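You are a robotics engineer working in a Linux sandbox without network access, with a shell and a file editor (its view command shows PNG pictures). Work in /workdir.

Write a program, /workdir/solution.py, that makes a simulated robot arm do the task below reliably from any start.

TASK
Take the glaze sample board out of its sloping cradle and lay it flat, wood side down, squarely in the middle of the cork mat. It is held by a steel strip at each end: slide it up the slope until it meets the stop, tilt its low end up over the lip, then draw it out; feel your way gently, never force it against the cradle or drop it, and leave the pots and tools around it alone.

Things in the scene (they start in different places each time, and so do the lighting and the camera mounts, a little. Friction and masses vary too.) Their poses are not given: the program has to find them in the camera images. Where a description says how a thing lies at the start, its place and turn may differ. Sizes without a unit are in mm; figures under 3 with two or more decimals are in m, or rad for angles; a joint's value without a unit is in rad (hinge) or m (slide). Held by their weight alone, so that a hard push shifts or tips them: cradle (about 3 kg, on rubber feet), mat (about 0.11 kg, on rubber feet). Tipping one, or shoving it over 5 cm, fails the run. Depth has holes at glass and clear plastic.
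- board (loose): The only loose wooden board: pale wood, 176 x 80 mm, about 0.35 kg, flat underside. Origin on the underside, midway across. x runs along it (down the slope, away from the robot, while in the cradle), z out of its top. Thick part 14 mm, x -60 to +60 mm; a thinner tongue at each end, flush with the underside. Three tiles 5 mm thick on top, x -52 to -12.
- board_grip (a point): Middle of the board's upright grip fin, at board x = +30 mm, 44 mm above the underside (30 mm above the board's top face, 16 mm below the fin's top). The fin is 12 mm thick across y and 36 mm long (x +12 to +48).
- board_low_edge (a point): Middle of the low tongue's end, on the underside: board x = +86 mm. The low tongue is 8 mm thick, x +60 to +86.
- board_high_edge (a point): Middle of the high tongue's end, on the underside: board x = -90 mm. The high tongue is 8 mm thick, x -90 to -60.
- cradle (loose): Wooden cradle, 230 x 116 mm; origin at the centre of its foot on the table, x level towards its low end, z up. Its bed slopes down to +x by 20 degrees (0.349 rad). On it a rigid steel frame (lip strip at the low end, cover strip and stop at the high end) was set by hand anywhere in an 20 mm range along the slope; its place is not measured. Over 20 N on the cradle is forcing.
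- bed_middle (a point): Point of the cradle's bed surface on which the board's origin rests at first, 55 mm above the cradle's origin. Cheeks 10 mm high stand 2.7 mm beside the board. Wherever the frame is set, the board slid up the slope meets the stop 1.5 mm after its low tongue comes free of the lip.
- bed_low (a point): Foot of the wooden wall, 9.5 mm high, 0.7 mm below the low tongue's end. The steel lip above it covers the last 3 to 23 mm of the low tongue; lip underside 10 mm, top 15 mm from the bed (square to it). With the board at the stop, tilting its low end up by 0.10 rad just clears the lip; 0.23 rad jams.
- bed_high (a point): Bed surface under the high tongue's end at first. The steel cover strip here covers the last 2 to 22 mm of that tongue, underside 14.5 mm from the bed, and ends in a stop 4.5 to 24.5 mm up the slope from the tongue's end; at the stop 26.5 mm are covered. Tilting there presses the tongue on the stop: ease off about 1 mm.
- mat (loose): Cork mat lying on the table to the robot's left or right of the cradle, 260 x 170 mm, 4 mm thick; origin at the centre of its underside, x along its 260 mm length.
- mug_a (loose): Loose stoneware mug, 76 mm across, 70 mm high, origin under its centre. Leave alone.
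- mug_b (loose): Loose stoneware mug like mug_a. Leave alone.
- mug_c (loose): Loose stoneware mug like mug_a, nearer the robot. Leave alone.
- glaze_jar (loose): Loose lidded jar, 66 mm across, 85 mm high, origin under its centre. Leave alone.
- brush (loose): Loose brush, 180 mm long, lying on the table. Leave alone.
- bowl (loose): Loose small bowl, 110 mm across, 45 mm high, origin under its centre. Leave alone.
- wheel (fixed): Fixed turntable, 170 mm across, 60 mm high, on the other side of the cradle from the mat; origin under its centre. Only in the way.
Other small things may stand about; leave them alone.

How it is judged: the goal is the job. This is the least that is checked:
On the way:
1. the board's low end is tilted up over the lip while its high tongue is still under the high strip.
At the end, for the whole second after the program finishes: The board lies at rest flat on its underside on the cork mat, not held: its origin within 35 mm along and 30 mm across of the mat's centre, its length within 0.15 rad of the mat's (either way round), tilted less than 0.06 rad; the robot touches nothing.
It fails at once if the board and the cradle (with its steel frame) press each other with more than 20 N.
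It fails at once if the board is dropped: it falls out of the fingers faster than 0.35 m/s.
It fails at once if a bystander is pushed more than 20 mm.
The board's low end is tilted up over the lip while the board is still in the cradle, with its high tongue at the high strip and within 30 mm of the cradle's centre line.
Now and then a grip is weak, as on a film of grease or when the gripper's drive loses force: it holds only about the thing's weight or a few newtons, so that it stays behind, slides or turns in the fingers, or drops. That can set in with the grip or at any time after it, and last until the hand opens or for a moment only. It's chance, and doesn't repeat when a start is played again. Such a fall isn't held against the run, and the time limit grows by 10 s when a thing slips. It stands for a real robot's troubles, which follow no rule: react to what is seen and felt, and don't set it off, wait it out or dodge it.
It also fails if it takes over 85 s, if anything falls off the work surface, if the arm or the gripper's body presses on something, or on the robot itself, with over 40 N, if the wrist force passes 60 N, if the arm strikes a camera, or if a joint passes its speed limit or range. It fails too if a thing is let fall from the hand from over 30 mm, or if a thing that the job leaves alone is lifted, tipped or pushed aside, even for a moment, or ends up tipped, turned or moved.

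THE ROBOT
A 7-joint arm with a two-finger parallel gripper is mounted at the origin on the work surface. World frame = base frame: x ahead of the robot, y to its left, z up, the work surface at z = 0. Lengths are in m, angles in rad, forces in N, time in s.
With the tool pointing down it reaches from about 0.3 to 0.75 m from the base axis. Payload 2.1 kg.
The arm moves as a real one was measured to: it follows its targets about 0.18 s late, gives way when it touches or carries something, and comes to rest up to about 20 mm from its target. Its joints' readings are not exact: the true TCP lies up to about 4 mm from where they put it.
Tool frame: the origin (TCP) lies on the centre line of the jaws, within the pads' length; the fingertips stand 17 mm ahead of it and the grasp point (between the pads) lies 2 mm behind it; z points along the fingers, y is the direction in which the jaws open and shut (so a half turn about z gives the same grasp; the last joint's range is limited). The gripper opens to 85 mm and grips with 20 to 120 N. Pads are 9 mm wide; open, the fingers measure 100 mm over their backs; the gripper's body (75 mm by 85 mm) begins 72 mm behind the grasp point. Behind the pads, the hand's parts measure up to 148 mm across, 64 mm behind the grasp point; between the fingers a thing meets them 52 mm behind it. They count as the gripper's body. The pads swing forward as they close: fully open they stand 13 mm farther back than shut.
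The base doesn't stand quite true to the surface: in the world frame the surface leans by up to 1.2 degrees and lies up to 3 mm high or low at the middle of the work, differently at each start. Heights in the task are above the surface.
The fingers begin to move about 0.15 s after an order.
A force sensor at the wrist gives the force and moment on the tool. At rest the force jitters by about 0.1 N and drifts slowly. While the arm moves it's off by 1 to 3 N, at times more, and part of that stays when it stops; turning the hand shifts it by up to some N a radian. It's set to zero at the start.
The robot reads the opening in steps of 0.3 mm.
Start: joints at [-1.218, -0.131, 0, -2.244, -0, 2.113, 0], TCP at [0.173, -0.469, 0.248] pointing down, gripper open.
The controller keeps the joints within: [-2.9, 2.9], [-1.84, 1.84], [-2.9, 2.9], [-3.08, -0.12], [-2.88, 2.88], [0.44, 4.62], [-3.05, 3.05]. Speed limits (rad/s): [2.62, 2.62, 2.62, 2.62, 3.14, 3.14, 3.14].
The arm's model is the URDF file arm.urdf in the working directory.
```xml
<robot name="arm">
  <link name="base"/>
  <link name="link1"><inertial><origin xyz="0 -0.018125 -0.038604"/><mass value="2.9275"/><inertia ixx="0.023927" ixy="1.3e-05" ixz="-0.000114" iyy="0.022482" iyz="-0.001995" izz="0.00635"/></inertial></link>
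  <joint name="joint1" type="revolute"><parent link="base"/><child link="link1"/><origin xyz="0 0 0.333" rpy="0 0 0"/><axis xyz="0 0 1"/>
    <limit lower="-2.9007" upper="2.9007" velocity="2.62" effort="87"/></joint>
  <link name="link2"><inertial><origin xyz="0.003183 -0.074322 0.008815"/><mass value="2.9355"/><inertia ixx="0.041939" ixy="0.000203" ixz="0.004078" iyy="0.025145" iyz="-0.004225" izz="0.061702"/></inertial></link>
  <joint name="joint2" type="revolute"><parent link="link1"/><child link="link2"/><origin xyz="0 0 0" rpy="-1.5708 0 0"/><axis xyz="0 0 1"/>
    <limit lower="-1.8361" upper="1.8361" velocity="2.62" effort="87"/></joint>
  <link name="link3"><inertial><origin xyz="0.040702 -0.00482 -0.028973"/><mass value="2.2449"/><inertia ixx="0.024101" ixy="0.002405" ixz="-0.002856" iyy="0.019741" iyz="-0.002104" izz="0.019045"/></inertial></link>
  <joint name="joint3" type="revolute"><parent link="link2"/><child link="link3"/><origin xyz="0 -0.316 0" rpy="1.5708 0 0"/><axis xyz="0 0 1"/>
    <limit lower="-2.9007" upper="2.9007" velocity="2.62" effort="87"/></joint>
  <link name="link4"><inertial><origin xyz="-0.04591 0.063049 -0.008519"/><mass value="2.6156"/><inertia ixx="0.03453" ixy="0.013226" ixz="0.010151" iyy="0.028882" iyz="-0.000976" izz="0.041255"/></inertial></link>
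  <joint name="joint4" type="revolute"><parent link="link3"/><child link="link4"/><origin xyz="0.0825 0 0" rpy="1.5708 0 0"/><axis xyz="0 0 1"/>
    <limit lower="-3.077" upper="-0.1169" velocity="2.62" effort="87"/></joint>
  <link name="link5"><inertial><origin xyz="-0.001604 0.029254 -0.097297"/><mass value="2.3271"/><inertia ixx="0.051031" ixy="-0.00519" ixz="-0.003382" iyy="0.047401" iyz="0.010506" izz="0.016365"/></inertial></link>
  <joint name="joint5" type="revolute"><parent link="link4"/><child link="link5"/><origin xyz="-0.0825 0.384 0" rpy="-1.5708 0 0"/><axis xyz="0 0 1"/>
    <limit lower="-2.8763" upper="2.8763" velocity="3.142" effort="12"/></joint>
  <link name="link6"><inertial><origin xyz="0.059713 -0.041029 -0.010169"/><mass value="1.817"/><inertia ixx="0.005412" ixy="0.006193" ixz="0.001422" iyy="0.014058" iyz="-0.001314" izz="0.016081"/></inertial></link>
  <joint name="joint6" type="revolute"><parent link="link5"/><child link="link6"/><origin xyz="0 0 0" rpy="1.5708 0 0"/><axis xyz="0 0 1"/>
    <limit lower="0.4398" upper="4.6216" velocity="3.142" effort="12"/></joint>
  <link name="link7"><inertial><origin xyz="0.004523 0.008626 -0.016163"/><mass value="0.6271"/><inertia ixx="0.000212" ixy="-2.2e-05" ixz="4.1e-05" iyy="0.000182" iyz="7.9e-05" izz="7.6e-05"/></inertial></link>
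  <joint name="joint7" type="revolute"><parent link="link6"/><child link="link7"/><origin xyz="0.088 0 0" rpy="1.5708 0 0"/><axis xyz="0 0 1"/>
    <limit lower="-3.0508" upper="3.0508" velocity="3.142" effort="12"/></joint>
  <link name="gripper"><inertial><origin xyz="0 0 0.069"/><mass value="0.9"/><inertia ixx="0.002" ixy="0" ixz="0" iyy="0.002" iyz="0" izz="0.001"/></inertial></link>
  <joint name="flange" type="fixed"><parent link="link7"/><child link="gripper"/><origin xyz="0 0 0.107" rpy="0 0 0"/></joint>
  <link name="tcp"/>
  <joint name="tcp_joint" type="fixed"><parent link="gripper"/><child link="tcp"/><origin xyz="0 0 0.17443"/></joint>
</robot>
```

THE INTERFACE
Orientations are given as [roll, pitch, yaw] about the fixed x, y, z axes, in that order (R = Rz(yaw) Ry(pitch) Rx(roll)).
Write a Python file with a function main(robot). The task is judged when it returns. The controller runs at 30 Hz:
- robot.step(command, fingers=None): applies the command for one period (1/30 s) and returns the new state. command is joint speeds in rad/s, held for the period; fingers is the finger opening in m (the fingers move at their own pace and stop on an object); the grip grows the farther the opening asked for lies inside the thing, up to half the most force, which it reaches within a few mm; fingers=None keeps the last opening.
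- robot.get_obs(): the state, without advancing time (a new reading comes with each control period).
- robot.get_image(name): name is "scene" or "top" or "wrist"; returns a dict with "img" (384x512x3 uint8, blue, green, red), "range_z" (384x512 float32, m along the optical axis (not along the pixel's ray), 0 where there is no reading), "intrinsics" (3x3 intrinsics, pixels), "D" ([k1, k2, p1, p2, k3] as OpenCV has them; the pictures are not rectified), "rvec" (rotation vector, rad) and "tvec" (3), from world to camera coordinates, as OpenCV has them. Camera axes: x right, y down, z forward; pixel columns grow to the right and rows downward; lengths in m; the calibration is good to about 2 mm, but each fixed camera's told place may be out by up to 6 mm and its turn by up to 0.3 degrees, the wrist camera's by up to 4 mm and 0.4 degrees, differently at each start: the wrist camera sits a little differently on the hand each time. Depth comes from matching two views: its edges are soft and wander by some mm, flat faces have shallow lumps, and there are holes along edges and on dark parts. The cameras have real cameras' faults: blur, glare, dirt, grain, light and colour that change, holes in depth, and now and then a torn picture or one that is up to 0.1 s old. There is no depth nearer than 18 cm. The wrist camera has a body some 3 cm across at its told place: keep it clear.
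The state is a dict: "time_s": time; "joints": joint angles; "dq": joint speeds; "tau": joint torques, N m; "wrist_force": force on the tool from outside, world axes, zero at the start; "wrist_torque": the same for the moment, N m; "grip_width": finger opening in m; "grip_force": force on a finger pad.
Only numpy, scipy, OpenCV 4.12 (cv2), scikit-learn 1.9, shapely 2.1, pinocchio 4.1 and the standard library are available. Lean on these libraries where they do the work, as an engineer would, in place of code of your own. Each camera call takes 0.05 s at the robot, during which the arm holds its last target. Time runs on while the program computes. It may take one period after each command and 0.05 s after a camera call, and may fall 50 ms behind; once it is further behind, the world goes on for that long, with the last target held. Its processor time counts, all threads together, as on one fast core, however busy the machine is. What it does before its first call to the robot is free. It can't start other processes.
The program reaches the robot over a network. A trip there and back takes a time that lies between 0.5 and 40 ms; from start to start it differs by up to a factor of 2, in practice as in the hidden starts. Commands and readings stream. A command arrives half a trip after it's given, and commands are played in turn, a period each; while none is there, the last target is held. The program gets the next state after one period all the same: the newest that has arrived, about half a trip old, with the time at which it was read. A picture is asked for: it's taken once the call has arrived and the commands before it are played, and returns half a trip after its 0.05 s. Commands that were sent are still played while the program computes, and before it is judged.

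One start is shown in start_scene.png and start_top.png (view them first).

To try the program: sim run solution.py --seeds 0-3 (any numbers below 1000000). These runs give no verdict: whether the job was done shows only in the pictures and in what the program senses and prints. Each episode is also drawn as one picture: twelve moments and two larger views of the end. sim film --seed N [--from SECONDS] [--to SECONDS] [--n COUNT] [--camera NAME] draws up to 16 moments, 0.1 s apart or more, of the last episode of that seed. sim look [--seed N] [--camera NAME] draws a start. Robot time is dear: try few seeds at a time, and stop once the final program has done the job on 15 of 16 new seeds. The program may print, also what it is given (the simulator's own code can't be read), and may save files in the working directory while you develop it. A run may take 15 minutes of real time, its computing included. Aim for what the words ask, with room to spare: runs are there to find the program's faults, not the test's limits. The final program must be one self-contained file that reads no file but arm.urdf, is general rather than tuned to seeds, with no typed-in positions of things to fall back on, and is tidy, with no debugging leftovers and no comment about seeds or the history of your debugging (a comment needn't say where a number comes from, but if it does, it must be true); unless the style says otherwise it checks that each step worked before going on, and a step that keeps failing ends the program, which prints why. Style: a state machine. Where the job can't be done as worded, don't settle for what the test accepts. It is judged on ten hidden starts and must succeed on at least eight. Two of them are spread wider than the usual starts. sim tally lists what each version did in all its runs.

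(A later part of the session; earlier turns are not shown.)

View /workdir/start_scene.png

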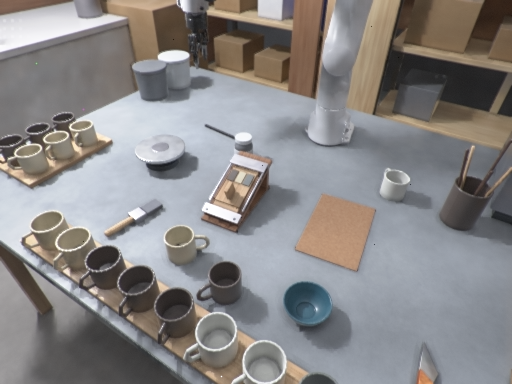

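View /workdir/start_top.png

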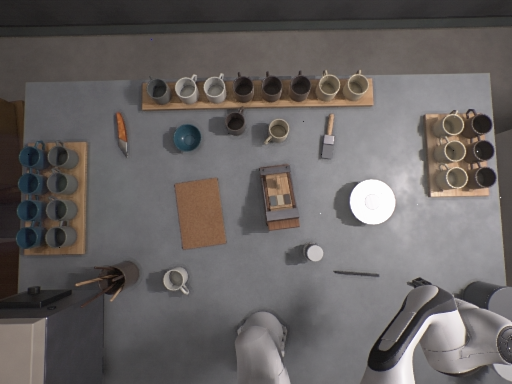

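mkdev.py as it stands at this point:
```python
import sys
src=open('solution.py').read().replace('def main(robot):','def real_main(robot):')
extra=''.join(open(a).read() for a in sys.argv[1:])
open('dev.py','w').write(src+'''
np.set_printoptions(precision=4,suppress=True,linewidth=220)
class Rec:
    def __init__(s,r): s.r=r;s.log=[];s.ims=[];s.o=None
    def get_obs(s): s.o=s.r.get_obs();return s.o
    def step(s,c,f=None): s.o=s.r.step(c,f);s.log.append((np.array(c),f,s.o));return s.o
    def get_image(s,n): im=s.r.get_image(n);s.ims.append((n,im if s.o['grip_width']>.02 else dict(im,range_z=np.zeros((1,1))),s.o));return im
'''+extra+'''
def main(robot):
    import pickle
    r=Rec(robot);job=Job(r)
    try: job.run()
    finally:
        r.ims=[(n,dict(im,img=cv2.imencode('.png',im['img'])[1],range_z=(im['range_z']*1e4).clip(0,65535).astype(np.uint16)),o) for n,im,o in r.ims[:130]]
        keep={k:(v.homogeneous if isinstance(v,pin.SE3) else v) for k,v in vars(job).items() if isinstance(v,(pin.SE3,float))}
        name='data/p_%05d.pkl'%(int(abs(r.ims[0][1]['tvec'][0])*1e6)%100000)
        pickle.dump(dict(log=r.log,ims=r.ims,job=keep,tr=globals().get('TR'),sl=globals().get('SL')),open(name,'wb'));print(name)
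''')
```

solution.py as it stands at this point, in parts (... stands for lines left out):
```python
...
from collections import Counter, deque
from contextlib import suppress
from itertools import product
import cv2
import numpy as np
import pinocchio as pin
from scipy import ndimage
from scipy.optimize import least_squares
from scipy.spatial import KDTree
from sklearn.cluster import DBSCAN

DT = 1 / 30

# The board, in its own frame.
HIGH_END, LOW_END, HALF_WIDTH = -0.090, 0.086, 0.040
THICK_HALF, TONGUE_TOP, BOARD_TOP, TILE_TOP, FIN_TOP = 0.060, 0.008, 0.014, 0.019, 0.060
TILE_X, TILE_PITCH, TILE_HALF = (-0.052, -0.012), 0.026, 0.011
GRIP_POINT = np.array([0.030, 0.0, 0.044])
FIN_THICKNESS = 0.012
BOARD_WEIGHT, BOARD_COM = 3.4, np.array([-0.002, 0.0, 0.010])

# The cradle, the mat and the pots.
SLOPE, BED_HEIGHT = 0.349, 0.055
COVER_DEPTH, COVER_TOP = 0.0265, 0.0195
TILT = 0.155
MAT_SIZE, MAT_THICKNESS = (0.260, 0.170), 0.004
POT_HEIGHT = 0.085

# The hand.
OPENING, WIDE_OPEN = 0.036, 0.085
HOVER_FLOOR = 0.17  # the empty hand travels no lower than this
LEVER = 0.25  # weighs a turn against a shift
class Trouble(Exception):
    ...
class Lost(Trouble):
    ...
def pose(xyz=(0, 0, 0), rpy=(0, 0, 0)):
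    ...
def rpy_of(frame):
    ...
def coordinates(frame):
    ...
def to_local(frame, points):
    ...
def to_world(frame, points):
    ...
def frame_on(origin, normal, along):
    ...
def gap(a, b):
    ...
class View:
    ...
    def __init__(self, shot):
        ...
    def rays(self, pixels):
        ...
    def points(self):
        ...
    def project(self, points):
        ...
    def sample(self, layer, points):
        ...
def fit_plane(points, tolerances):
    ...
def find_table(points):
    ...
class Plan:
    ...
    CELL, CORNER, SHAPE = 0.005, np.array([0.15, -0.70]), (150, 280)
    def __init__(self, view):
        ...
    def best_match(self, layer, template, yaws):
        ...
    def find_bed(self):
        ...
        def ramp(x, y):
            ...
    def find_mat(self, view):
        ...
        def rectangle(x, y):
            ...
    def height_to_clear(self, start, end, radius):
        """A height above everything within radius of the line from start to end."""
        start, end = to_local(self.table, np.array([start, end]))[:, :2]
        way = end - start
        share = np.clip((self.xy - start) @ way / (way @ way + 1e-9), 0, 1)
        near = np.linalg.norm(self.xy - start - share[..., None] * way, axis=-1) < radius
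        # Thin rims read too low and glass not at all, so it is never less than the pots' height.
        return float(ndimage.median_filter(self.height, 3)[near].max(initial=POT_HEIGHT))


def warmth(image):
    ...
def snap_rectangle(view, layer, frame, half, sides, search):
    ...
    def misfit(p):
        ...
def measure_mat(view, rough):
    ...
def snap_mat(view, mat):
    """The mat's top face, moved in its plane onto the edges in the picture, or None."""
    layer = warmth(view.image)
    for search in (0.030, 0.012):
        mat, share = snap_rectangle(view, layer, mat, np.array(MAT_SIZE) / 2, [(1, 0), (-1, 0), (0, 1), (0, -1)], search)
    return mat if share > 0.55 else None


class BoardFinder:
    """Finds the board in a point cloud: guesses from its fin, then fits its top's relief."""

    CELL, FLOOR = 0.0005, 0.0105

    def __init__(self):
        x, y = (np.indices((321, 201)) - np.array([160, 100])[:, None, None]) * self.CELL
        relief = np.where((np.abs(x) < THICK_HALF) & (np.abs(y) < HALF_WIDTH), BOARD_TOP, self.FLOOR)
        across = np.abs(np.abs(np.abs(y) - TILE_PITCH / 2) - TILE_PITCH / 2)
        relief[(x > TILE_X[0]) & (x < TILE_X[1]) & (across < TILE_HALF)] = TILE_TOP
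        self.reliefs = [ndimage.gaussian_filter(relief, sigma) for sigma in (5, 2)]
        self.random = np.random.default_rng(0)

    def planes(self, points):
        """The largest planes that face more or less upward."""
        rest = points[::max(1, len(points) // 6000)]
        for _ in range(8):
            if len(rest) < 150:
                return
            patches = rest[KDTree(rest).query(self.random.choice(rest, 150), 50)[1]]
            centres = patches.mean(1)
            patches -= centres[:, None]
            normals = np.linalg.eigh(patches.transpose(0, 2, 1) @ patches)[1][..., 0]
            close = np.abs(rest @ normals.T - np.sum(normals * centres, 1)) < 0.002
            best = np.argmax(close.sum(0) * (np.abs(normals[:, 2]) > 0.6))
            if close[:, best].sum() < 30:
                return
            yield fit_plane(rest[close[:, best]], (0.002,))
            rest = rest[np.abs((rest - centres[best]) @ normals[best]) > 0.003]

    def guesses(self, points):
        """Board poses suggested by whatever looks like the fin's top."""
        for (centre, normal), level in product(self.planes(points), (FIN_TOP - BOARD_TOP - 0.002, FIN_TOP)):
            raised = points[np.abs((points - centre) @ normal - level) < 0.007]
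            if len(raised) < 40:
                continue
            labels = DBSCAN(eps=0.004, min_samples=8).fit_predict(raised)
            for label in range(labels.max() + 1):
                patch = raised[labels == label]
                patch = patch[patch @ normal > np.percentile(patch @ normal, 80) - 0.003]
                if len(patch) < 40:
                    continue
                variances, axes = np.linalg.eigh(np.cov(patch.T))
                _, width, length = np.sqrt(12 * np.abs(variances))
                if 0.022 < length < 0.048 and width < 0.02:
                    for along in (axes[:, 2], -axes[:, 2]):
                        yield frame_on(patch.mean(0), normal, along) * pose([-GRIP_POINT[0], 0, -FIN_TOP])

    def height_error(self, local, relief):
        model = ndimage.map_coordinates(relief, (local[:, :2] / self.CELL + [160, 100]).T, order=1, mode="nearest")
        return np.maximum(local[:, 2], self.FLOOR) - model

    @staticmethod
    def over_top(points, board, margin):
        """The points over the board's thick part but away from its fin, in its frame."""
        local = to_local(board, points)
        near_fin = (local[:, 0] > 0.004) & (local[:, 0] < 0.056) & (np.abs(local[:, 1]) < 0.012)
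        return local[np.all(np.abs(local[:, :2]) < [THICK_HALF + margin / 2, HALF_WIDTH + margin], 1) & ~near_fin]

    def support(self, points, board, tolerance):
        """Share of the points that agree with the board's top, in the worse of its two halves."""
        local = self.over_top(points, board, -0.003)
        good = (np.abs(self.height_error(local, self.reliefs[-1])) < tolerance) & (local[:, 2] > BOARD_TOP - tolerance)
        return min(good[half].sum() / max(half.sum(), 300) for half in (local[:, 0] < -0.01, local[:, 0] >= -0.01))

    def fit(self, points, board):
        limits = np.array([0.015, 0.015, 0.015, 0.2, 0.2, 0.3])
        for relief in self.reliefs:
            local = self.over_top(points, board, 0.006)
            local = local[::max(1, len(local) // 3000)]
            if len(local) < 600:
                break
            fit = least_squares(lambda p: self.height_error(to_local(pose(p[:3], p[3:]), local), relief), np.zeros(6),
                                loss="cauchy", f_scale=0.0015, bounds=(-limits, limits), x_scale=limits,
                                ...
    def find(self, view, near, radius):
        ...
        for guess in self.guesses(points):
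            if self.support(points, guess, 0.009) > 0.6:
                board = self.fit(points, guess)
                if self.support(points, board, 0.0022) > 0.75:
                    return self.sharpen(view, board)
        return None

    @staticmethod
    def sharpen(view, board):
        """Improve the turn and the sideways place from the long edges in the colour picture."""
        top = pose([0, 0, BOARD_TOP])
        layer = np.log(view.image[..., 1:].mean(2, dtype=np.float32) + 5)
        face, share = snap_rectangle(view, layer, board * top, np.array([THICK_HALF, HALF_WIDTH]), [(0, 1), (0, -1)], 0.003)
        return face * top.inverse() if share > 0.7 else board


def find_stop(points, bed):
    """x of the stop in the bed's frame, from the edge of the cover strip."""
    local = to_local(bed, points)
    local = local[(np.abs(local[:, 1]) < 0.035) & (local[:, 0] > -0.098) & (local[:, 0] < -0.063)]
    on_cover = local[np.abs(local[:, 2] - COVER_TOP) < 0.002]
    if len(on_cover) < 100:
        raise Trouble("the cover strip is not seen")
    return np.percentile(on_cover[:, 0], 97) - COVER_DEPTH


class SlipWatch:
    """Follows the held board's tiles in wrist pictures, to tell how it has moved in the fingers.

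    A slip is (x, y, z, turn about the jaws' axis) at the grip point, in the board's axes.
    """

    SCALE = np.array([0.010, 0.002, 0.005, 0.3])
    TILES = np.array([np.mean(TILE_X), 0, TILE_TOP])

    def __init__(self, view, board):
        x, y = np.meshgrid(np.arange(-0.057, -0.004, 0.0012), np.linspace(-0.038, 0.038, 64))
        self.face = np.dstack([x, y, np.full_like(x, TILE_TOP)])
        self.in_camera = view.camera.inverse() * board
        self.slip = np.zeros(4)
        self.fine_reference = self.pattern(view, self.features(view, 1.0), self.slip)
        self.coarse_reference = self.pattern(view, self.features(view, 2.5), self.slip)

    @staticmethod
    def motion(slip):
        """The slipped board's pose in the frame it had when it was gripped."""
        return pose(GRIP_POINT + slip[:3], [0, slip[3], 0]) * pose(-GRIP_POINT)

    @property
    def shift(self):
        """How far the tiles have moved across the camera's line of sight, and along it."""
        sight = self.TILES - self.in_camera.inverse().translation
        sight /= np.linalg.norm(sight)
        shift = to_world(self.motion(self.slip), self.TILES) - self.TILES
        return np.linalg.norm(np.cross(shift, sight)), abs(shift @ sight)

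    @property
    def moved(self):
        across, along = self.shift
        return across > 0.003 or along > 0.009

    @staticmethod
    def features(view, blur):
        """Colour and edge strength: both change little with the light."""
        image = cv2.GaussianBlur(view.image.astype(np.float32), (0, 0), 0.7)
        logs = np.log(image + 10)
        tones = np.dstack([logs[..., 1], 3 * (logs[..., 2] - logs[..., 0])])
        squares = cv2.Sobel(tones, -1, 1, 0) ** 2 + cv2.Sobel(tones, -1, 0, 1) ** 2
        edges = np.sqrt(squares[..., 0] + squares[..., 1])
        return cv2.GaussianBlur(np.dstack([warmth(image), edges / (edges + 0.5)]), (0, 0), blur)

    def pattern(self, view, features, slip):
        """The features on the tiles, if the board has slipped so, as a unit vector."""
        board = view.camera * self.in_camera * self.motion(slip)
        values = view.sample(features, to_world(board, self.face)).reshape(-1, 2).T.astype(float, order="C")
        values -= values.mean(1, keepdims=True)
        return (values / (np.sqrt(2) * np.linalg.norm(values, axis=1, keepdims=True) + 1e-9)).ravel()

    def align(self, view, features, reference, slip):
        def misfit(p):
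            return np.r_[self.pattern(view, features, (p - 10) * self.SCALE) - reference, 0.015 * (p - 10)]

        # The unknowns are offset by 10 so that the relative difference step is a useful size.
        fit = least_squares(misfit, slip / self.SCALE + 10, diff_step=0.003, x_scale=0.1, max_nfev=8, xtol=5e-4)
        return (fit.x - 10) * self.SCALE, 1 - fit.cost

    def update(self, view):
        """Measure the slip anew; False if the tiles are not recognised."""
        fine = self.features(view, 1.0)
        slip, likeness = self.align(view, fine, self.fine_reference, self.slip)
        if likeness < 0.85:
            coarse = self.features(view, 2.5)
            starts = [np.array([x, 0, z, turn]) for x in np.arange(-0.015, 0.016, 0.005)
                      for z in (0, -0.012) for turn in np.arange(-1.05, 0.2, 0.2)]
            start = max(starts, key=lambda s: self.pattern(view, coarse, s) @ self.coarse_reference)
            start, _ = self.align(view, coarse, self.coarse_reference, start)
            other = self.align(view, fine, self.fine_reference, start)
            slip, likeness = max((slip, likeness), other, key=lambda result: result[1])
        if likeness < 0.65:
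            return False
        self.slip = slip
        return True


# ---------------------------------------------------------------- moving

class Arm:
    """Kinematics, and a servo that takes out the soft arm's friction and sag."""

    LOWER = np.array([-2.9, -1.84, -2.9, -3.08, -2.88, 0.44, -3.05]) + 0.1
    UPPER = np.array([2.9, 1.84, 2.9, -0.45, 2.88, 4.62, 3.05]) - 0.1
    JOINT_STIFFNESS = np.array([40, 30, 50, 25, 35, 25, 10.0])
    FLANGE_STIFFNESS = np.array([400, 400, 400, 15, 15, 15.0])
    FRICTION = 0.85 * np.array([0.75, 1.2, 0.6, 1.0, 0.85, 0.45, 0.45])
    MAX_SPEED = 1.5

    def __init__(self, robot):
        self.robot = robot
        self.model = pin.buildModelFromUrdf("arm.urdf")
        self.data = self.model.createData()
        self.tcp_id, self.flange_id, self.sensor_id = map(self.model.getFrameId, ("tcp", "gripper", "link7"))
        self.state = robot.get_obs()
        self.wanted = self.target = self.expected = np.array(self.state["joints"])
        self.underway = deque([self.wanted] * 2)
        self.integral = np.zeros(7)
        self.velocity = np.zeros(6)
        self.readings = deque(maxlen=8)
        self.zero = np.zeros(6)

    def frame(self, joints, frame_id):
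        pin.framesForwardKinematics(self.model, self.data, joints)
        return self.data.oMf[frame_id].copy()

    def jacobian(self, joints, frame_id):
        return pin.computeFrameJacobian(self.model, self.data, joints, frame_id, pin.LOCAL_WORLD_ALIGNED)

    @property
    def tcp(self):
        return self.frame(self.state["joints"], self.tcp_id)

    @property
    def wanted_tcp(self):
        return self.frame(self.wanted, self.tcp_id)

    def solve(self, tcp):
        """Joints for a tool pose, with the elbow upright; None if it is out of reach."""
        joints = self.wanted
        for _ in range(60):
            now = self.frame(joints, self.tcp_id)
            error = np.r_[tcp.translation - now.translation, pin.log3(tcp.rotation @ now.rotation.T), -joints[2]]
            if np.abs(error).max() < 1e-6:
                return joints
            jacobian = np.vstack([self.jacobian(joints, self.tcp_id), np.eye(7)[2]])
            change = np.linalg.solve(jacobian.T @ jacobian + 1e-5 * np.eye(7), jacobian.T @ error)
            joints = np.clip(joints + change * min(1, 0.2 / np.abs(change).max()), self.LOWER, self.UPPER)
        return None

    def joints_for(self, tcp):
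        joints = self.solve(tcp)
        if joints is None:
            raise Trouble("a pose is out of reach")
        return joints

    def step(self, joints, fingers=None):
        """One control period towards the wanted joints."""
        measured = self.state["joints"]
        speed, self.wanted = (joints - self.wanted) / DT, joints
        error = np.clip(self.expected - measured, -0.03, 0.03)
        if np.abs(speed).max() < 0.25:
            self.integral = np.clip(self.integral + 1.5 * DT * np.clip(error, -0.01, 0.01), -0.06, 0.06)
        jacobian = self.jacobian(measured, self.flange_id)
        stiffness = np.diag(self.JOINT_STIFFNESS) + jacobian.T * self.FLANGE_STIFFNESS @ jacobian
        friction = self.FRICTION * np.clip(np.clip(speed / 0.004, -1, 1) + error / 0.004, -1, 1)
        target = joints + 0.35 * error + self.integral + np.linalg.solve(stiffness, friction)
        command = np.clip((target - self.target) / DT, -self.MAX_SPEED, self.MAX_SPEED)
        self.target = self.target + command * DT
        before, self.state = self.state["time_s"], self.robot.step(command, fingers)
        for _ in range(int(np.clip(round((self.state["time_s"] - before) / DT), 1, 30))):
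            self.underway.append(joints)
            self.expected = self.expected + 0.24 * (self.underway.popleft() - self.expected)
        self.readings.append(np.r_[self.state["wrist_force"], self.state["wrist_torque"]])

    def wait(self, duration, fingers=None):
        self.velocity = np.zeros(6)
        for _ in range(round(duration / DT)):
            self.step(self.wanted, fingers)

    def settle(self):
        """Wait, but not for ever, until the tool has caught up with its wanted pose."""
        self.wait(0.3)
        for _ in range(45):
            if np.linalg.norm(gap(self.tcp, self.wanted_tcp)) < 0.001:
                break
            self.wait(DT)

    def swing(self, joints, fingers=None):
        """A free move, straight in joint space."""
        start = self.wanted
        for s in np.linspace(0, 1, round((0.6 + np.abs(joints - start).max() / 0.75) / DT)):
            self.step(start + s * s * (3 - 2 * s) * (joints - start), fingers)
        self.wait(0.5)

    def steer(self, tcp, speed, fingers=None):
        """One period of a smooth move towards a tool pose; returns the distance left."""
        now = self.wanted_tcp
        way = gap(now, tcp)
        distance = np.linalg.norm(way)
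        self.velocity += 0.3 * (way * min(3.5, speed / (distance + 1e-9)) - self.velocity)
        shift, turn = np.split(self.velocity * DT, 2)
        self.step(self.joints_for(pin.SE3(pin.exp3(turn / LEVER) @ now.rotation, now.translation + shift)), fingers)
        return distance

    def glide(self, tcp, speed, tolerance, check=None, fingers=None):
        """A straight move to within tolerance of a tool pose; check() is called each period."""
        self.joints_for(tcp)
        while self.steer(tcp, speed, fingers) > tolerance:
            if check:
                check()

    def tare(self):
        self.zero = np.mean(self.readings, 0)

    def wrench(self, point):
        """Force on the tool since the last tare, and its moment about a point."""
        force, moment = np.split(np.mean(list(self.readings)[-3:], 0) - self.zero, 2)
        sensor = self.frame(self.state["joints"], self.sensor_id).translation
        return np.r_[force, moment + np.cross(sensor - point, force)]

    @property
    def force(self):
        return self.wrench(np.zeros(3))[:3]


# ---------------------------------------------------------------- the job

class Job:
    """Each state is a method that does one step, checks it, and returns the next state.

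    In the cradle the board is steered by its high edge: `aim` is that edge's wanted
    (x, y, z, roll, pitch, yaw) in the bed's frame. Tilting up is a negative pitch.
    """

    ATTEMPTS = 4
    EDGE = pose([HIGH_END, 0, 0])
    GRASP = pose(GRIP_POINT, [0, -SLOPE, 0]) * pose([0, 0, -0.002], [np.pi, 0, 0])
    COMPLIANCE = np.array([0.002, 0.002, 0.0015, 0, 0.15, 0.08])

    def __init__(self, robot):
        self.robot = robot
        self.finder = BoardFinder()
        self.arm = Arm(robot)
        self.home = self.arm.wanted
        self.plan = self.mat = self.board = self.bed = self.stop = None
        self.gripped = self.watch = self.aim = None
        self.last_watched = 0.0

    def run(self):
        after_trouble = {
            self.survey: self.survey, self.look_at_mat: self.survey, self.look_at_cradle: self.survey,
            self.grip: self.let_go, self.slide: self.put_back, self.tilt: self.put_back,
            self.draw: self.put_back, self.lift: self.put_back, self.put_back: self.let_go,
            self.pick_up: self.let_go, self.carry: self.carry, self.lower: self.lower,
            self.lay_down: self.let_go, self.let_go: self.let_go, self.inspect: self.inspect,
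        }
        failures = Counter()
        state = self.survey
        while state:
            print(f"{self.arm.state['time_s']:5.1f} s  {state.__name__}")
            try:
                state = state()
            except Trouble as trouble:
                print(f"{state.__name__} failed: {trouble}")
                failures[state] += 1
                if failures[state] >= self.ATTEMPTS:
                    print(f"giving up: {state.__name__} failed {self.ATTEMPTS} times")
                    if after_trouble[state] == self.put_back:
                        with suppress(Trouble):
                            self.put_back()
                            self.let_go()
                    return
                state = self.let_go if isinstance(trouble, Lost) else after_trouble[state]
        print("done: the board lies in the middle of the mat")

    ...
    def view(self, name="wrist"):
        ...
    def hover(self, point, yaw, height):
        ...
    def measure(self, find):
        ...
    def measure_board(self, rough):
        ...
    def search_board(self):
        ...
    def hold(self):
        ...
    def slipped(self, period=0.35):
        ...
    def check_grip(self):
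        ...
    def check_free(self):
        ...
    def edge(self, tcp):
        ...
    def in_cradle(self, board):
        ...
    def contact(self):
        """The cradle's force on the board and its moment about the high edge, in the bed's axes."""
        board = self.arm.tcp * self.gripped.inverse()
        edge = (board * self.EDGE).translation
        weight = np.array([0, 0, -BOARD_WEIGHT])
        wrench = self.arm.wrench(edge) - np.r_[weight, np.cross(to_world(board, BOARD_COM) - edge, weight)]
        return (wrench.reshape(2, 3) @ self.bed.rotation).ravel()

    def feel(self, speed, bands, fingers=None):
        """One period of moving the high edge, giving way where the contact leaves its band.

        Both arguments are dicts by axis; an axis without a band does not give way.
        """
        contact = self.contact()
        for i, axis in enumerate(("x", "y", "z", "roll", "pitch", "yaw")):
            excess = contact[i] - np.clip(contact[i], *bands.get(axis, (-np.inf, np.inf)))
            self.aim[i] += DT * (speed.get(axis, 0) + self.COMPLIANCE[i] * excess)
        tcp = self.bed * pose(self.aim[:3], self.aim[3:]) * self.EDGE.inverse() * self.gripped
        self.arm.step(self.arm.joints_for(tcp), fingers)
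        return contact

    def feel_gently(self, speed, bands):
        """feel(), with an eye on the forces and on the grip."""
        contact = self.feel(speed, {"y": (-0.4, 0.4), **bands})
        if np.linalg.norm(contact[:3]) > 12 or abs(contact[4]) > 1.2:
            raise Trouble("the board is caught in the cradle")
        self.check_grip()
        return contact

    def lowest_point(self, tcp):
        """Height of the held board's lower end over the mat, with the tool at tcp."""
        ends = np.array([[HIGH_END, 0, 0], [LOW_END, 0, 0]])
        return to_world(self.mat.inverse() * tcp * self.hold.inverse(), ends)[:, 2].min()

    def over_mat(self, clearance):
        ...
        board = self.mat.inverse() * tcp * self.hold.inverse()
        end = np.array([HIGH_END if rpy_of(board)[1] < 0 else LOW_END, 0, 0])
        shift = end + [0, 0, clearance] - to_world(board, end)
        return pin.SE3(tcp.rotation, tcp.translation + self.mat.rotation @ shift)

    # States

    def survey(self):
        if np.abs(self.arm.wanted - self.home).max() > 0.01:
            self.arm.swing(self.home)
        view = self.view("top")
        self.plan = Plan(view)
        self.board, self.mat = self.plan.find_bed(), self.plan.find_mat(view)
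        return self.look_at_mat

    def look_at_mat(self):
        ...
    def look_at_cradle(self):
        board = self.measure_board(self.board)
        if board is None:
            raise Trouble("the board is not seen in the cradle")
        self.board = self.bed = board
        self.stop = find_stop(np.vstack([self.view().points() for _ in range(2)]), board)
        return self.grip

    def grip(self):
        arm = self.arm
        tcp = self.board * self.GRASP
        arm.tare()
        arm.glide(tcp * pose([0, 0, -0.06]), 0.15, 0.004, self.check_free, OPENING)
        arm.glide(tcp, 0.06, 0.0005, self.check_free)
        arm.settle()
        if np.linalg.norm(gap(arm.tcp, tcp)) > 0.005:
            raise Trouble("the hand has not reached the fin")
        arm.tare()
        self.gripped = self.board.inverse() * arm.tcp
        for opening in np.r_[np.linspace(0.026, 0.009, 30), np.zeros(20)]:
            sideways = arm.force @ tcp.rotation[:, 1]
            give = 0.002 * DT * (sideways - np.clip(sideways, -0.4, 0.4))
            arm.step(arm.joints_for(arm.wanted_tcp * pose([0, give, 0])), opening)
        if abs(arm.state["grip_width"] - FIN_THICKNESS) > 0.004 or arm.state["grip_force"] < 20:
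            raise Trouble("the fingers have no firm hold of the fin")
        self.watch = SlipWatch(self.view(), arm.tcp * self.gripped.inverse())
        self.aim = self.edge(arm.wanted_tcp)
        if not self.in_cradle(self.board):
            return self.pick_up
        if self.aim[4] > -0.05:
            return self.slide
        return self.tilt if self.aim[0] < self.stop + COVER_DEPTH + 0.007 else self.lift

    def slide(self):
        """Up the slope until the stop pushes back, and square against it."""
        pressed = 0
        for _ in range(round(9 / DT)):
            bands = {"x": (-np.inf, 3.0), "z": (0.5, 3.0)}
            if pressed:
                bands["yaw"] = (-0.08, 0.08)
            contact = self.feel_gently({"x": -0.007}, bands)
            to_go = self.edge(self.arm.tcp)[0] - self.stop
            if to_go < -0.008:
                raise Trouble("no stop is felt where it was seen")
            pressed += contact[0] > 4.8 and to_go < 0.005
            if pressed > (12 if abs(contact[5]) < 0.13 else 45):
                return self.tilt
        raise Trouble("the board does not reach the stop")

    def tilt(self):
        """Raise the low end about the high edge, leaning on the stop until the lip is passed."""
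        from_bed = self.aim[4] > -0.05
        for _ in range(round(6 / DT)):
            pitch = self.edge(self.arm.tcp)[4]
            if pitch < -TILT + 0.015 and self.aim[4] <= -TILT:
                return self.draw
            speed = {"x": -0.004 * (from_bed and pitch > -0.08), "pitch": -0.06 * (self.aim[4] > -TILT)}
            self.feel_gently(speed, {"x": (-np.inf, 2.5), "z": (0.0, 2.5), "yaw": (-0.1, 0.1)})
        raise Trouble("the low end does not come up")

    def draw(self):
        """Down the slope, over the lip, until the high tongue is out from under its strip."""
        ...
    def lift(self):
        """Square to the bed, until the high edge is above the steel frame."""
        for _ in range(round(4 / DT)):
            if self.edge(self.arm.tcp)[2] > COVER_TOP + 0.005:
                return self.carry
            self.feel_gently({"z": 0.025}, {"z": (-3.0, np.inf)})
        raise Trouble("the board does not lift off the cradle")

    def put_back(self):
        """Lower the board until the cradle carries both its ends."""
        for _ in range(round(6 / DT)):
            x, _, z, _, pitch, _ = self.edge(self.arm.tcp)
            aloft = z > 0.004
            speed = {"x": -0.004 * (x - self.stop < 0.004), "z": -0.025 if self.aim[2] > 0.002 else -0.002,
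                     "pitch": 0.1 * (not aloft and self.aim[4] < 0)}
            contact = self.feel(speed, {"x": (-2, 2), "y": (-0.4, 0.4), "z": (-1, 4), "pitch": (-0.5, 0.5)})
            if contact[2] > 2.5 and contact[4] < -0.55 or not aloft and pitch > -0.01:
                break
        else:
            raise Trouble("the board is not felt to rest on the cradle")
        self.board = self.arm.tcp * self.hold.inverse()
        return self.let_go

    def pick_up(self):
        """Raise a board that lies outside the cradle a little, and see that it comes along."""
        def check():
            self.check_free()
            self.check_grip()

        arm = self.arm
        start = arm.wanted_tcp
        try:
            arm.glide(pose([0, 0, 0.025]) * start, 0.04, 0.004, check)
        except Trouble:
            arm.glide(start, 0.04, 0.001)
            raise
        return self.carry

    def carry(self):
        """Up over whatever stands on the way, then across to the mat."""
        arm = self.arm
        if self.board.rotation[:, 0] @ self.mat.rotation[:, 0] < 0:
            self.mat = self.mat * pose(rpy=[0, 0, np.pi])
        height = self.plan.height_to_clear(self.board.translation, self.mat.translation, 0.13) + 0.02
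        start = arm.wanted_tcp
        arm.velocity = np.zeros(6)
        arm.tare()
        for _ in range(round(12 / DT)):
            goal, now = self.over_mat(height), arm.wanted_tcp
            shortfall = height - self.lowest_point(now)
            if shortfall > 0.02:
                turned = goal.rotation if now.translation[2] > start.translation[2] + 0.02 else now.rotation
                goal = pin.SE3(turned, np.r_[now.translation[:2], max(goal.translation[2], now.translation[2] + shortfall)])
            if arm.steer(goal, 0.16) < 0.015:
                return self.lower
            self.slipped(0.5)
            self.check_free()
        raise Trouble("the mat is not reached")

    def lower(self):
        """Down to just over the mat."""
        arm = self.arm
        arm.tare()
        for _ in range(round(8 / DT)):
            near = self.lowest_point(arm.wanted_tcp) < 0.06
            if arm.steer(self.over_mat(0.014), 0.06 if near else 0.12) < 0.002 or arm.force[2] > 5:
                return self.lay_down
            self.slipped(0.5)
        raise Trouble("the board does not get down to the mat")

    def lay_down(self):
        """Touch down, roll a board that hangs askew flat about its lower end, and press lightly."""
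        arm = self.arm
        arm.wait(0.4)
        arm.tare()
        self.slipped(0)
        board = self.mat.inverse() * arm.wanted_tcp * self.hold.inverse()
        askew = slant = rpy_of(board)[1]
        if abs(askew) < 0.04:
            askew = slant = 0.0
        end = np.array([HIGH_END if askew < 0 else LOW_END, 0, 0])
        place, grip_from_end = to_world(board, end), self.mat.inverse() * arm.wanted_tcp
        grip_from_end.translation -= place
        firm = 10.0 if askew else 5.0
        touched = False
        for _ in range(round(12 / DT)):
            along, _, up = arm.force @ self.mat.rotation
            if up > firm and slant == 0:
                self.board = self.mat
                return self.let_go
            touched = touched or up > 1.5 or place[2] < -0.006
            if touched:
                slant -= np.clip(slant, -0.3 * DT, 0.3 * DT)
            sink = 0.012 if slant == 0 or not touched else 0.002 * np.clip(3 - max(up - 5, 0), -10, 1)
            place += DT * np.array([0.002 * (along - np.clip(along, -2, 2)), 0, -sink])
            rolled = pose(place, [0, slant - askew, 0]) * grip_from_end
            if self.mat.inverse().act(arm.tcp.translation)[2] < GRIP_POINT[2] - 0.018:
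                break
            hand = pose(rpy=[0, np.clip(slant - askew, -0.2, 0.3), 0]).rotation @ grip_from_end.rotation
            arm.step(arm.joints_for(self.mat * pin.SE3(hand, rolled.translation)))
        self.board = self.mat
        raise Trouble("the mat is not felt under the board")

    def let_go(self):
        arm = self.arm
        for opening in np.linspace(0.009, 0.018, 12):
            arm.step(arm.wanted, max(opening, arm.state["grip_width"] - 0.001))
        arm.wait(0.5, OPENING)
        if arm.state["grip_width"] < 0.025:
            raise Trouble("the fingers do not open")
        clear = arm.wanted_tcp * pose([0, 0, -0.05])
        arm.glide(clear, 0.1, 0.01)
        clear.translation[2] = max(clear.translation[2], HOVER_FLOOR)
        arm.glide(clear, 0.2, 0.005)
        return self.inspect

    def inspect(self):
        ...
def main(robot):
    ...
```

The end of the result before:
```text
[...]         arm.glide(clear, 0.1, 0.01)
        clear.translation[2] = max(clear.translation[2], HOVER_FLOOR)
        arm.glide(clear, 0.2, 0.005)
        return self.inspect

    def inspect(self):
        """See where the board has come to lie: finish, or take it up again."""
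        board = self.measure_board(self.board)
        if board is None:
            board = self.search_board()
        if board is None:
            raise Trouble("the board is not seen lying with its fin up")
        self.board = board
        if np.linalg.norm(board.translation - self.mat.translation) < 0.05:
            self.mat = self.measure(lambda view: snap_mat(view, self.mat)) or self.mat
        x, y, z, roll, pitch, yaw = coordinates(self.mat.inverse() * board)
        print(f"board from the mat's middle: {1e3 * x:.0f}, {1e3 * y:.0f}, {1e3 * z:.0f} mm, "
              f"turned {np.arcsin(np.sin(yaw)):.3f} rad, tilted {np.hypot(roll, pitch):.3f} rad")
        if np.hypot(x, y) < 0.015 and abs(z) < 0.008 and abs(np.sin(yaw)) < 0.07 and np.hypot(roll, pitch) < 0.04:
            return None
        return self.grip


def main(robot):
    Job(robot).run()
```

```bash
cd /workdir; python3 - <<'E'
s=open('solution.py').read()
def rep(a,b):
    global s
    assert s.count(a)==1,(s.count(a),a);s=s.replace(a,b)
def between(a,b,new):
    global s
    i=s.index(a);j=s.index(b,i);s=s[:i]+new+s[j:]
between('def find_stop','class SlipWatch','')
rep("        self.stop = find_stop(np.vstack([self.view().points() for _ in range(2)]), board)\n","")
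rep("THICK_HALF, TONGUE_TOP, BOARD_TOP, TILE_TOP, FIN_TOP = 0.060, 0.008, 0.014","THICK_HALF, BOARD_TOP, TILE_TOP, FIN_TOP = 0.060, 0.014")
rep("TILT = 0.155\n","TRAVEL = (0.0045, 0.0245)  # least and most way to the stop\nTILT = 0.155  # between clearing the lip and jamming under the cover\n")
rep("        self.plan = self.mat = self.board = self.bed = self.stop = None\n","        self.plan = self.mat = self.board = self.bed = None\n        self.stop = HIGH_END - TRAVEL[1]  # x in the bed's frame: the farthest it can be, until it is felt\n")
between('    def slide(self)','    def tilt(self)','''    def slide(self):
        """Up the slope until the stop pushes back, and square against it."""
        pressed_at = deque(maxlen=15)
        squaring = 0
        for _ in range(round(10 / DT)):
            bands = {"x": (-np.inf, 3.0), "z": (0.5, 3.0)}
            if pressed_at:
                bands["yaw"] = (-0.08, 0.08)
            contact = self.feel_gently({"x": -0.007}, bands)
            x = self.edge(self.arm.tcp)[0]
            if HIGH_END - x > TRAVEL[1] + 0.008:
                raise Trouble("no stop is felt")
            if contact[0] > 5.0 and HIGH_END - x > TRAVEL[0] - 0.003:
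                pressed_at.append(x)
            else:
                pressed_at.clear()
            if len(pressed_at) == pressed_at.maxlen and np.ptp(pressed_at) < 0.0006:
                squaring += 1
                if abs(contact[5]) < 0.13 or squaring > 30:
                    self.stop = x
                    return self.tilt
        raise Trouble("the board does not reach the stop")

''')
between('    def put_back(self)','    def pick_up(self)','''    def put_back(self):
        """Lower the board's high edge onto the bed, then its low end until that is carried too."""
        self.gripped, self.watch.slip = self.hold, np.zeros(4)
        self.aim = self.edge(self.arm.wanted_tcp)
        bands = {"x": (-2, 2), "y": (-0.4, 0.4), "z": (-1, 4), "pitch": (-0.5, 0.5)}
        down = False
        for _ in range(round(6 / DT)):
            x, _, z, _, pitch, _ = self.edge(self.arm.tcp)
            down = down or z < 0.003 or self.contact()[2] > 2
            speed = {"x": -0.004 * (x - self.stop < 0.004), "z": -0.002 if down else -0.018, "pitch": 0.1 * down}
            contact = self.feel(speed, bands)
            self.board = self.arm.tcp * self.gripped.inverse()
            if down and (pitch > 0.02 or contact[2] > 2.5 and contact[4] < -0.55):
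                return self.let_go
        raise Trouble("the board is not felt to rest on the cradle")

''')
rep('''            if shortfall > 0.02:
                turned = goal.rotation if now.translation[2] > start.translation[2] + 0.02 else now.rotation
                goal = pin.SE3(turned, np.r_[now.translation[:2], max(goal.translation[2], now.translation[2] + shortfall)])
''','''            if shortfall > 0.015:
                x, y, z = now.translation
                turned = goal.rotation if z > start.translation[2] + 0.02 else now.rotation
                goal = pin.SE3(turned, np.array([x, y, max(goal.translation[2], z + shortfall)]))
''')
rep("        return float(ndimage.median_filter(self.height, 3)[near].max(initial=POT_HEIGHT))","        return min(float(ndimage.median_filter(self.height, 3)[near].max(initial=POT_HEIGHT)), 0.2)")
rep("def feel(self, speed, bands, fingers=None)","def feel(self, speed, bands)");rep("self.arm.step(self.arm.joints_for(tcp), fingers)\n        return contact","self.arm.step(self.arm.joints_for(tcp))\n        return contact")
between('    def lay_down(self)','    def let_go(self)','''    def lay_down(self):
        """Touch down, roll a board that hangs askew flat about its lower end, and press lightly."""
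        arm = self.arm
        arm.wait(0.4)
        arm.tare()
        self.slipped(0)
        self.board = self.mat
        # In the mat's frame: where the board's lower end is, and the tool as seen from there.
        tool = self.mat.inverse() * arm.wanted_tcp
        board = tool * self.hold.inverse()
        pivot = to_world(board, self.lower_end(board))
        tool.translation -= pivot
        slant = rpy_of(board)[1]
        needed_roll = -slant if abs(slant) > 0.04 else 0.0
        firm = 10.0 if needed_roll else 5.0
        roll, touched = 0.0, False
        for _ in range(round(12 / DT)):
            along, _, up = arm.force @ self.mat.rotation
            flat = abs(needed_roll - roll) < 1e-6
            if flat and up > firm:
                return self.let_go
            if to_local(self.mat, arm.tcp.translation)[2] < GRIP_POINT[2] - 0.018:
                break
            touched = touched or up > 1.5 or pivot[2] < -0.006
            sink = 0.012
            if touched and not flat:
                roll += np.clip(needed_roll - roll, -0.3 * DT, 0.3 * DT)
                sink = 0.002 * np.clip(8 - up, -10, 1)
            pivot += DT * np.array([0.002 * (along - np.clip(along, -2, 2)), 0, -sink])
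            # The hand turns only so far; beyond that the board pivots between the pads.
            place = to_world(pose(pivot, [0, roll, 0]), tool.translation)
            turn = pose(rpy=[0, np.clip(roll, -0.2, 0.3), 0]).rotation @ tool.rotation
            arm.step(arm.joints_for(self.mat * pin.SE3(turn, place)))
        raise Trouble("the mat is not felt under the board")

''')
between('    def lowest_point(self','    # States','''    @staticmethod
    def lower_end(board):
        """The end of the board's underside that lies lower, in the board's frame."""
        return np.array([HIGH_END if rpy_of(board)[1] < 0 else LOW_END, 0, 0])

    def clearance(self, tcp):
        """Height of the held board's lower end over the mat, with the tool at tcp."""
        board = self.mat.inverse() * tcp * self.hold.inverse()
        return to_world(board, self.lower_end(board))[2]

    def over_mat(self, clearance):
        """Tool pose that holds the board's lower end at a clearance over its place on the mat."""
        board = self.gripped * self.hold.inverse()
        end = self.lower_end(board)
        return self.mat * pose(end + [0, 0, clearance] - to_world(board, end)) * self.gripped

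''')
s=s.replace("self.lowest_point(","self.clearance(")
rep("    ATTEMPTS = 4\n","    MOST_FAILURES, MOST_GRIPS = 4, 7\n")
s=s.replace("self.ATTEMPTS","self.MOST_FAILURES")
rep('''        failures = Counter()
        state = self.survey
        while state:
''','''        failures, grips = Counter(), 0
        state = self.survey
        while state:
            grips += state == self.grip
            if grips > self.MOST_GRIPS:
                print(f"giving up: the board is not in its place after {self.MOST_GRIPS} grips")
                return
''')
rep("        mat, share = snap_rectangle(view, layer, mat, np.array(MAT_SIZE) / 2, [(1, 0), (-1, 0), (0, 1), (0, -1)], search)","        mat, share = snap_rectangle(view, layer, mat, np.array(MAT_SIZE) / 2, sides, search)")
rep("    layer = warmth(view.image)\n    for search","    layer, sides = warmth(view.image), [(1, 0), (-1, 0), (0, 1), (0, -1)]\n    for search")
rep("        top = pose([0, 0, BOARD_TOP])\n","        top, half = pose([0, 0, BOARD_TOP]), np.array([THICK_HALF, HALF_WIDTH])\n")
rep("board * top, np.array([THICK_HALF, HALF_WIDTH]), [(0","board * top, half, [(0")
rep("    def survey(self):\n",'    def survey(self):\n        """Find cradle and mat roughly with the top camera, the arm out of its way."""\n')
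rep("    def grip(self):\n",'    def grip(self):\n        """Close on the fin, giving way sideways, and go on from wherever the board lies."""\n')
rep("    def let_go(self):\n",'    def let_go(self):\n        """Open the fingers slowly and back away upward."""\n')
open('solution.py','w').write(s)
E
awk 'length>120{print FILENAME": "FNR}' solution.py
cat > ev.py <<'E'
import collections
EVENTS=collections.defaultdict(list,{10668:[('lift',0.1,.01195,.6),('carry',1.,.01177,.5)]})
E
python3 mkdev.py trace.py ev.py inject.py; sim run dev.py --seeds 3-5
```

```text
seed 3: ran (56.64 s, 1.5 s of it while the program computed)
  peaks (forces smoothed over 0.04 s; joint_speed as a share of its limit): {'wrist_N': 10.98, 'joint_speed': 0.27}
  printed:
      0.0 s  survey
      0.0 s  look_at_mat
      2.3 s  look_at_cradle
      4.1 s  grip
      8.5 s  slide
          |F|max 5.7 min [-3.1 -0.8  1.8  0.1 -0.6 -0. ] max [2.6 0.  4.8 0.3 0.1 0.1] edge [-103.4    0.7    1.1   -0.3   -2.6   -1.3] stop -114.5
          slip max [3.4 1.9] last [ 0.0043  0.0002 -0.0014  0.0151] unrecognised 0
    slide failed: the board has slipped in the fingers
     11.2 s  put_back
          |F|max 4.2 min [ 0.5 -0.5  2.1  0.1 -0.6 -0. ] max [ 2.3  1.3  4.   0.3 -0.   0.2] edge [-100.9    0.5    2.6   -3.4   24.4   -3.8] stop -114.5
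     11.7 s  let_go
     13.7 s  inspect
    board from the mat's middle: 18, 286, 58 mm, turned 0.028 rad, tilted 0.349 rad
     14.8 s  grip
     20.6 s  slide
          |F|max 7.5 min [-1.9 -0.2  0.4 -0.1 -0.3 -0. ] max [7.4 1.6 3.2 0.1 0.2 0.2] edge [-107.8   -1.     2.    -3.1   -5.6   -0.6] stop -107.8
          slip max [0.1 0.7] last [ 0.0002  0.     -0.0004 -0.0039] unrecognised 0
     23.6 s  tilt
          |F|max 7.8 min [ 1.7 -1.1  0.5  0.  -0.   0. ] max [7.7 1.5 3.6 0.3 0.3 0.2] edge [-106.7    0.3    1.2   -2.1 -142.1    1.6] stop -107.8
          slip max [0.5 0.4] last [ 0.0001 -0.0004 -0.0002 -0.0001] unrecognised 0
     26.9 s  draw
          |F|max 3.9 min [-2.3 -1.2  1.  -0.   0.1  0. ] max [3.  0.3 2.8 0.3 0.4 0.1] edge [ -70.5   -1.     1.5   -2.5 -153.4    3.5] stop -107.8
          slip max [0.5 0.8] last [ 0.0001 -0.     -0.0003  0.0038] unrecognised 0
     30.0 s  lift
       >>> loosening ('lift', 0.1, 0.01195, 0.6) 30.125
          |F|max 1.6 min [-1.  -0.7 -1.   0.   0.1  0. ] max [-0.2  0.   1.2  0.2  0.3  0. ] edge [ -66.5   -1.1   13.8   -1.  -156.7    1.3] stop -107.8
          slip max [ 6.8 16.8] last [ 0.0013 -0.0002 -0.0201  0.0319] unrecognised 0
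    lift failed: the board has slipped in the fingers
     30.7 s  put_back
       >>> end 30.8333 0.6857992149889469
          |F|max 6.4 min [-3.6 -1.6  1.6  0.  -0.6 -0.1] max [-0.9 -0.3  5.2  0.1  0.1  0. ] edge [-66.9  -0.9   7.4   1.9 -97.    0.1] stop -107.8
     31.3 s  let_go
     33.1 s  inspect
    board from the mat's middle: 55, 287, 55 mm, turned 0.033 rad, tilted 0.236 rad
     34.6 s  grip
     38.9 s  lift
          |F|max 4.4 min [-2.3 -0.5 -1.1 -0.1 -0.5 -0. ] max [0.1 0.8 3.7 0.2 0.  0.1] edge [ -63.1   -1.7   26.9    3.4 -111.9   -0.3] stop -107.8
          slip max [0.1 0.6] last [ 0.0001 -0.     -0.0001 -0.005 ] unrecognised 0
     40.6 s  carry
       >>> loosening ('carry', 1.0, 0.01177, 0.5) 41.6333
       >>> end 42.2 6.009414196014404
          slip max [13.3 44.3] last [ 0.0021 -0.0004 -0.0047 -0.5874] unrecognised 0
     44.5 s  lower
          slip max [13.  41.6] last [ 0.0015 -0.0005 -0.0039 -0.5949] unrecognised 0
     46.5 s  lay_down
          slip max [12.9 41.1] last [ 0.0009 -0.0005 -0.0035 -0.6039] unrecognised 0
     50.7 s  let_go
     52.9 s  inspect
    board from the mat's middle: -2, -1, 0 mm, turned 0.002 rad, tilted 0.002 rad
    done: the board lies in the middle of the mat
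    data/p_10668.pkl
seed 4: ran (35.82 s, 0.76 s of it while the program computed)
  peaks (forces smoothed over 0.04 s; joint_speed as a share of its limit): {'wrist_N': 9.19, 'joint_speed': 0.34}
  printed:
      0.0 s  survey
      0.0 s  look_at_mat
      3.4 s  look_at_cradle
      5.3 s  grip
      9.6 s  slide
          |F|max 7.7 min [-2.7 -0.4  1.7 -0.  -0.6 -0. ] max [ 7.5  0.2  5.   0.2 -0.   0. ] edge [-113.8   -1.     1.5    0.1   -9.7    0.2] stop -113.8
          slip max [0.2 0.3] last [ 0.0002 -0.0001 -0.0001 -0.0022] unrecognised 0
     15.4 s  tilt
          |F|max 7.9 min [ 1.5 -1.5  1.7 -0.  -0.2 -0. ] max [7.7 0.3 3.9 0.4 0.1 0.1] edge [-111.8   -0.8    0.6   -0.5 -140.3   -0.1] stop -113.8
          slip max [0.3 0.4] last [ 0.0002 -0.0001 -0.0003  0.0078] unrecognised 0
     18.6 s  draw
          |F|max 3.9 min [-2.6 -0.5  0.8 -0.  -0.3 -0. ] max [1.7 0.4 3.5 0.2 0.1 0.1] edge [ -76.9   -1.3    1.4    0.3 -150.1   -4. ] stop -113.8
          slip max [0.1 0.6] last [ 0.0002 -0.0001 -0.0003  0.0099] unrecognised 0
     21.6 s  lift
          |F|max 2.0 min [-1.7 -0.4  0.2 -0.1 -0.2 -0. ] max [-0.5  0.3  1.   0.1  0.1  0. ] edge [ -72.5   -2.    26.2   -2.3 -154.6   -2. ] stop -113.8
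          slip max [0.1 0.4] last [ 0.0003 -0.0001 -0.0004  0.0106] unrecognised 0
     22.9 s  carry
          slip max [0.1 2. ] last [ 0.0004  0.0003 -0.0009 -0.015 ] unrecognised 0
     26.0 s  lower
          slip max [0.1 0.3] last [ 0.0003 -0.0001 -0.0006  0.0075] unrecognised 0
     27.7 s  lay_down
          slip max [0.1 0.1] last [ 0.0003 -0.0001 -0.0006  0.0093] unrecognised 0
     29.8 s  let_go
     32.0 s  inspect
    board from the mat's middle: 2, -2, -0 mm, turned -0.005 rad, tilted 0.001 rad
    done: the board lies in the middle of the mat
    data/p_10514.pkl
seed 5: ran (34.48 s, 0.67 s of it while the program computed)
  peaks (forces smoothed over 0.04 s; joint_speed as a share of its limit): {'wrist_N': 8.86, 'joint_speed': 0.28}
  printed:
      0.0 s  survey
      0.0 s  look_at_mat
      2.4 s  look_at_cradle
      4.7 s  grip
      9.7 s  slide
          |F|max 7.7 min [-2.4 -1.2  1.2 -0.1 -0.6 -0.2] max [7.6 0.7 5.4 0.1 0.2 0. ] edge [-108.9   -0.6    1.1    1.1   -4.4    2.3] stop -108.9
          slip max [0.1 0.4] last [ 0.0002 -0.0001 -0.0003 -0.0002] unrecognised 0
     14.4 s  tilt
          |F|max 7.8 min [ 1.5 -1.   1.  -0.2 -0.1 -0.1] max [7.6 0.8 2.9 0.  0.3 0.1] edge [-107.5   -0.2    0.6    2.  -147.6   -1.5] stop -108.9
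          slip max [0.3 0.4] last [ 0.0005 -0.0001 -0.0017  0.0245] unrecognised 0
     17.5 s  draw
          |F|max 3.6 min [-2.2 -0.   0.3 -0.1  0.1 -0. ] max [3.4 0.7 2.6 0.1 0.3 0.1] edge [ -72.4   -0.5    0.7    0.2 -152.7   -2.3] stop -108.9
          slip max [0.2 0.4] last [ 0.0007  0.     -0.0022  0.033 ] unrecognised 0
     20.5 s  lift
          |F|max 1.3 min [-0.9 -0.2 -1.3 -0.2  0.1 -0. ] max [0.4 0.8 0.2 0.1 0.3 0. ] edge [ -68.9   -0.    25.    -0.1 -154.8   -1. ] stop -108.9
          slip max [0.1 0.5] last [ 0.0008  0.     -0.0023  0.0307] unrecognised 0
     21.7 s  carry
          slip max [0.3 2.1] last [ 0.001   0.0002 -0.0029  0.0343] unrecognised 0
     24.8 s  lower
          slip max [0.3 1.2] last [ 0.0011  0.0003 -0.0034  0.0356] unrecognised 0
     26.4 s  lay_down
          slip max [0.3 1.2] last [ 0.0011  0.0003 -0.0034  0.0356] unrecognised 0
     28.6 s  let_go
     30.9 s  inspect
    board from the mat's middle: 1, -1, -0 mm, turned -0.000 rad, tilted 0.003 rad
    done: the board lies in the middle of the mat
    data/p_07236.pkl
seed 3 drawn, picture: /workdir/pics/film_20_3.png
seed 4 drawn, picture: /workdir/pics/film_20_4.png
seed 5 drawn, picture: /workdir/pics/film_20_5.png
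3 run
```

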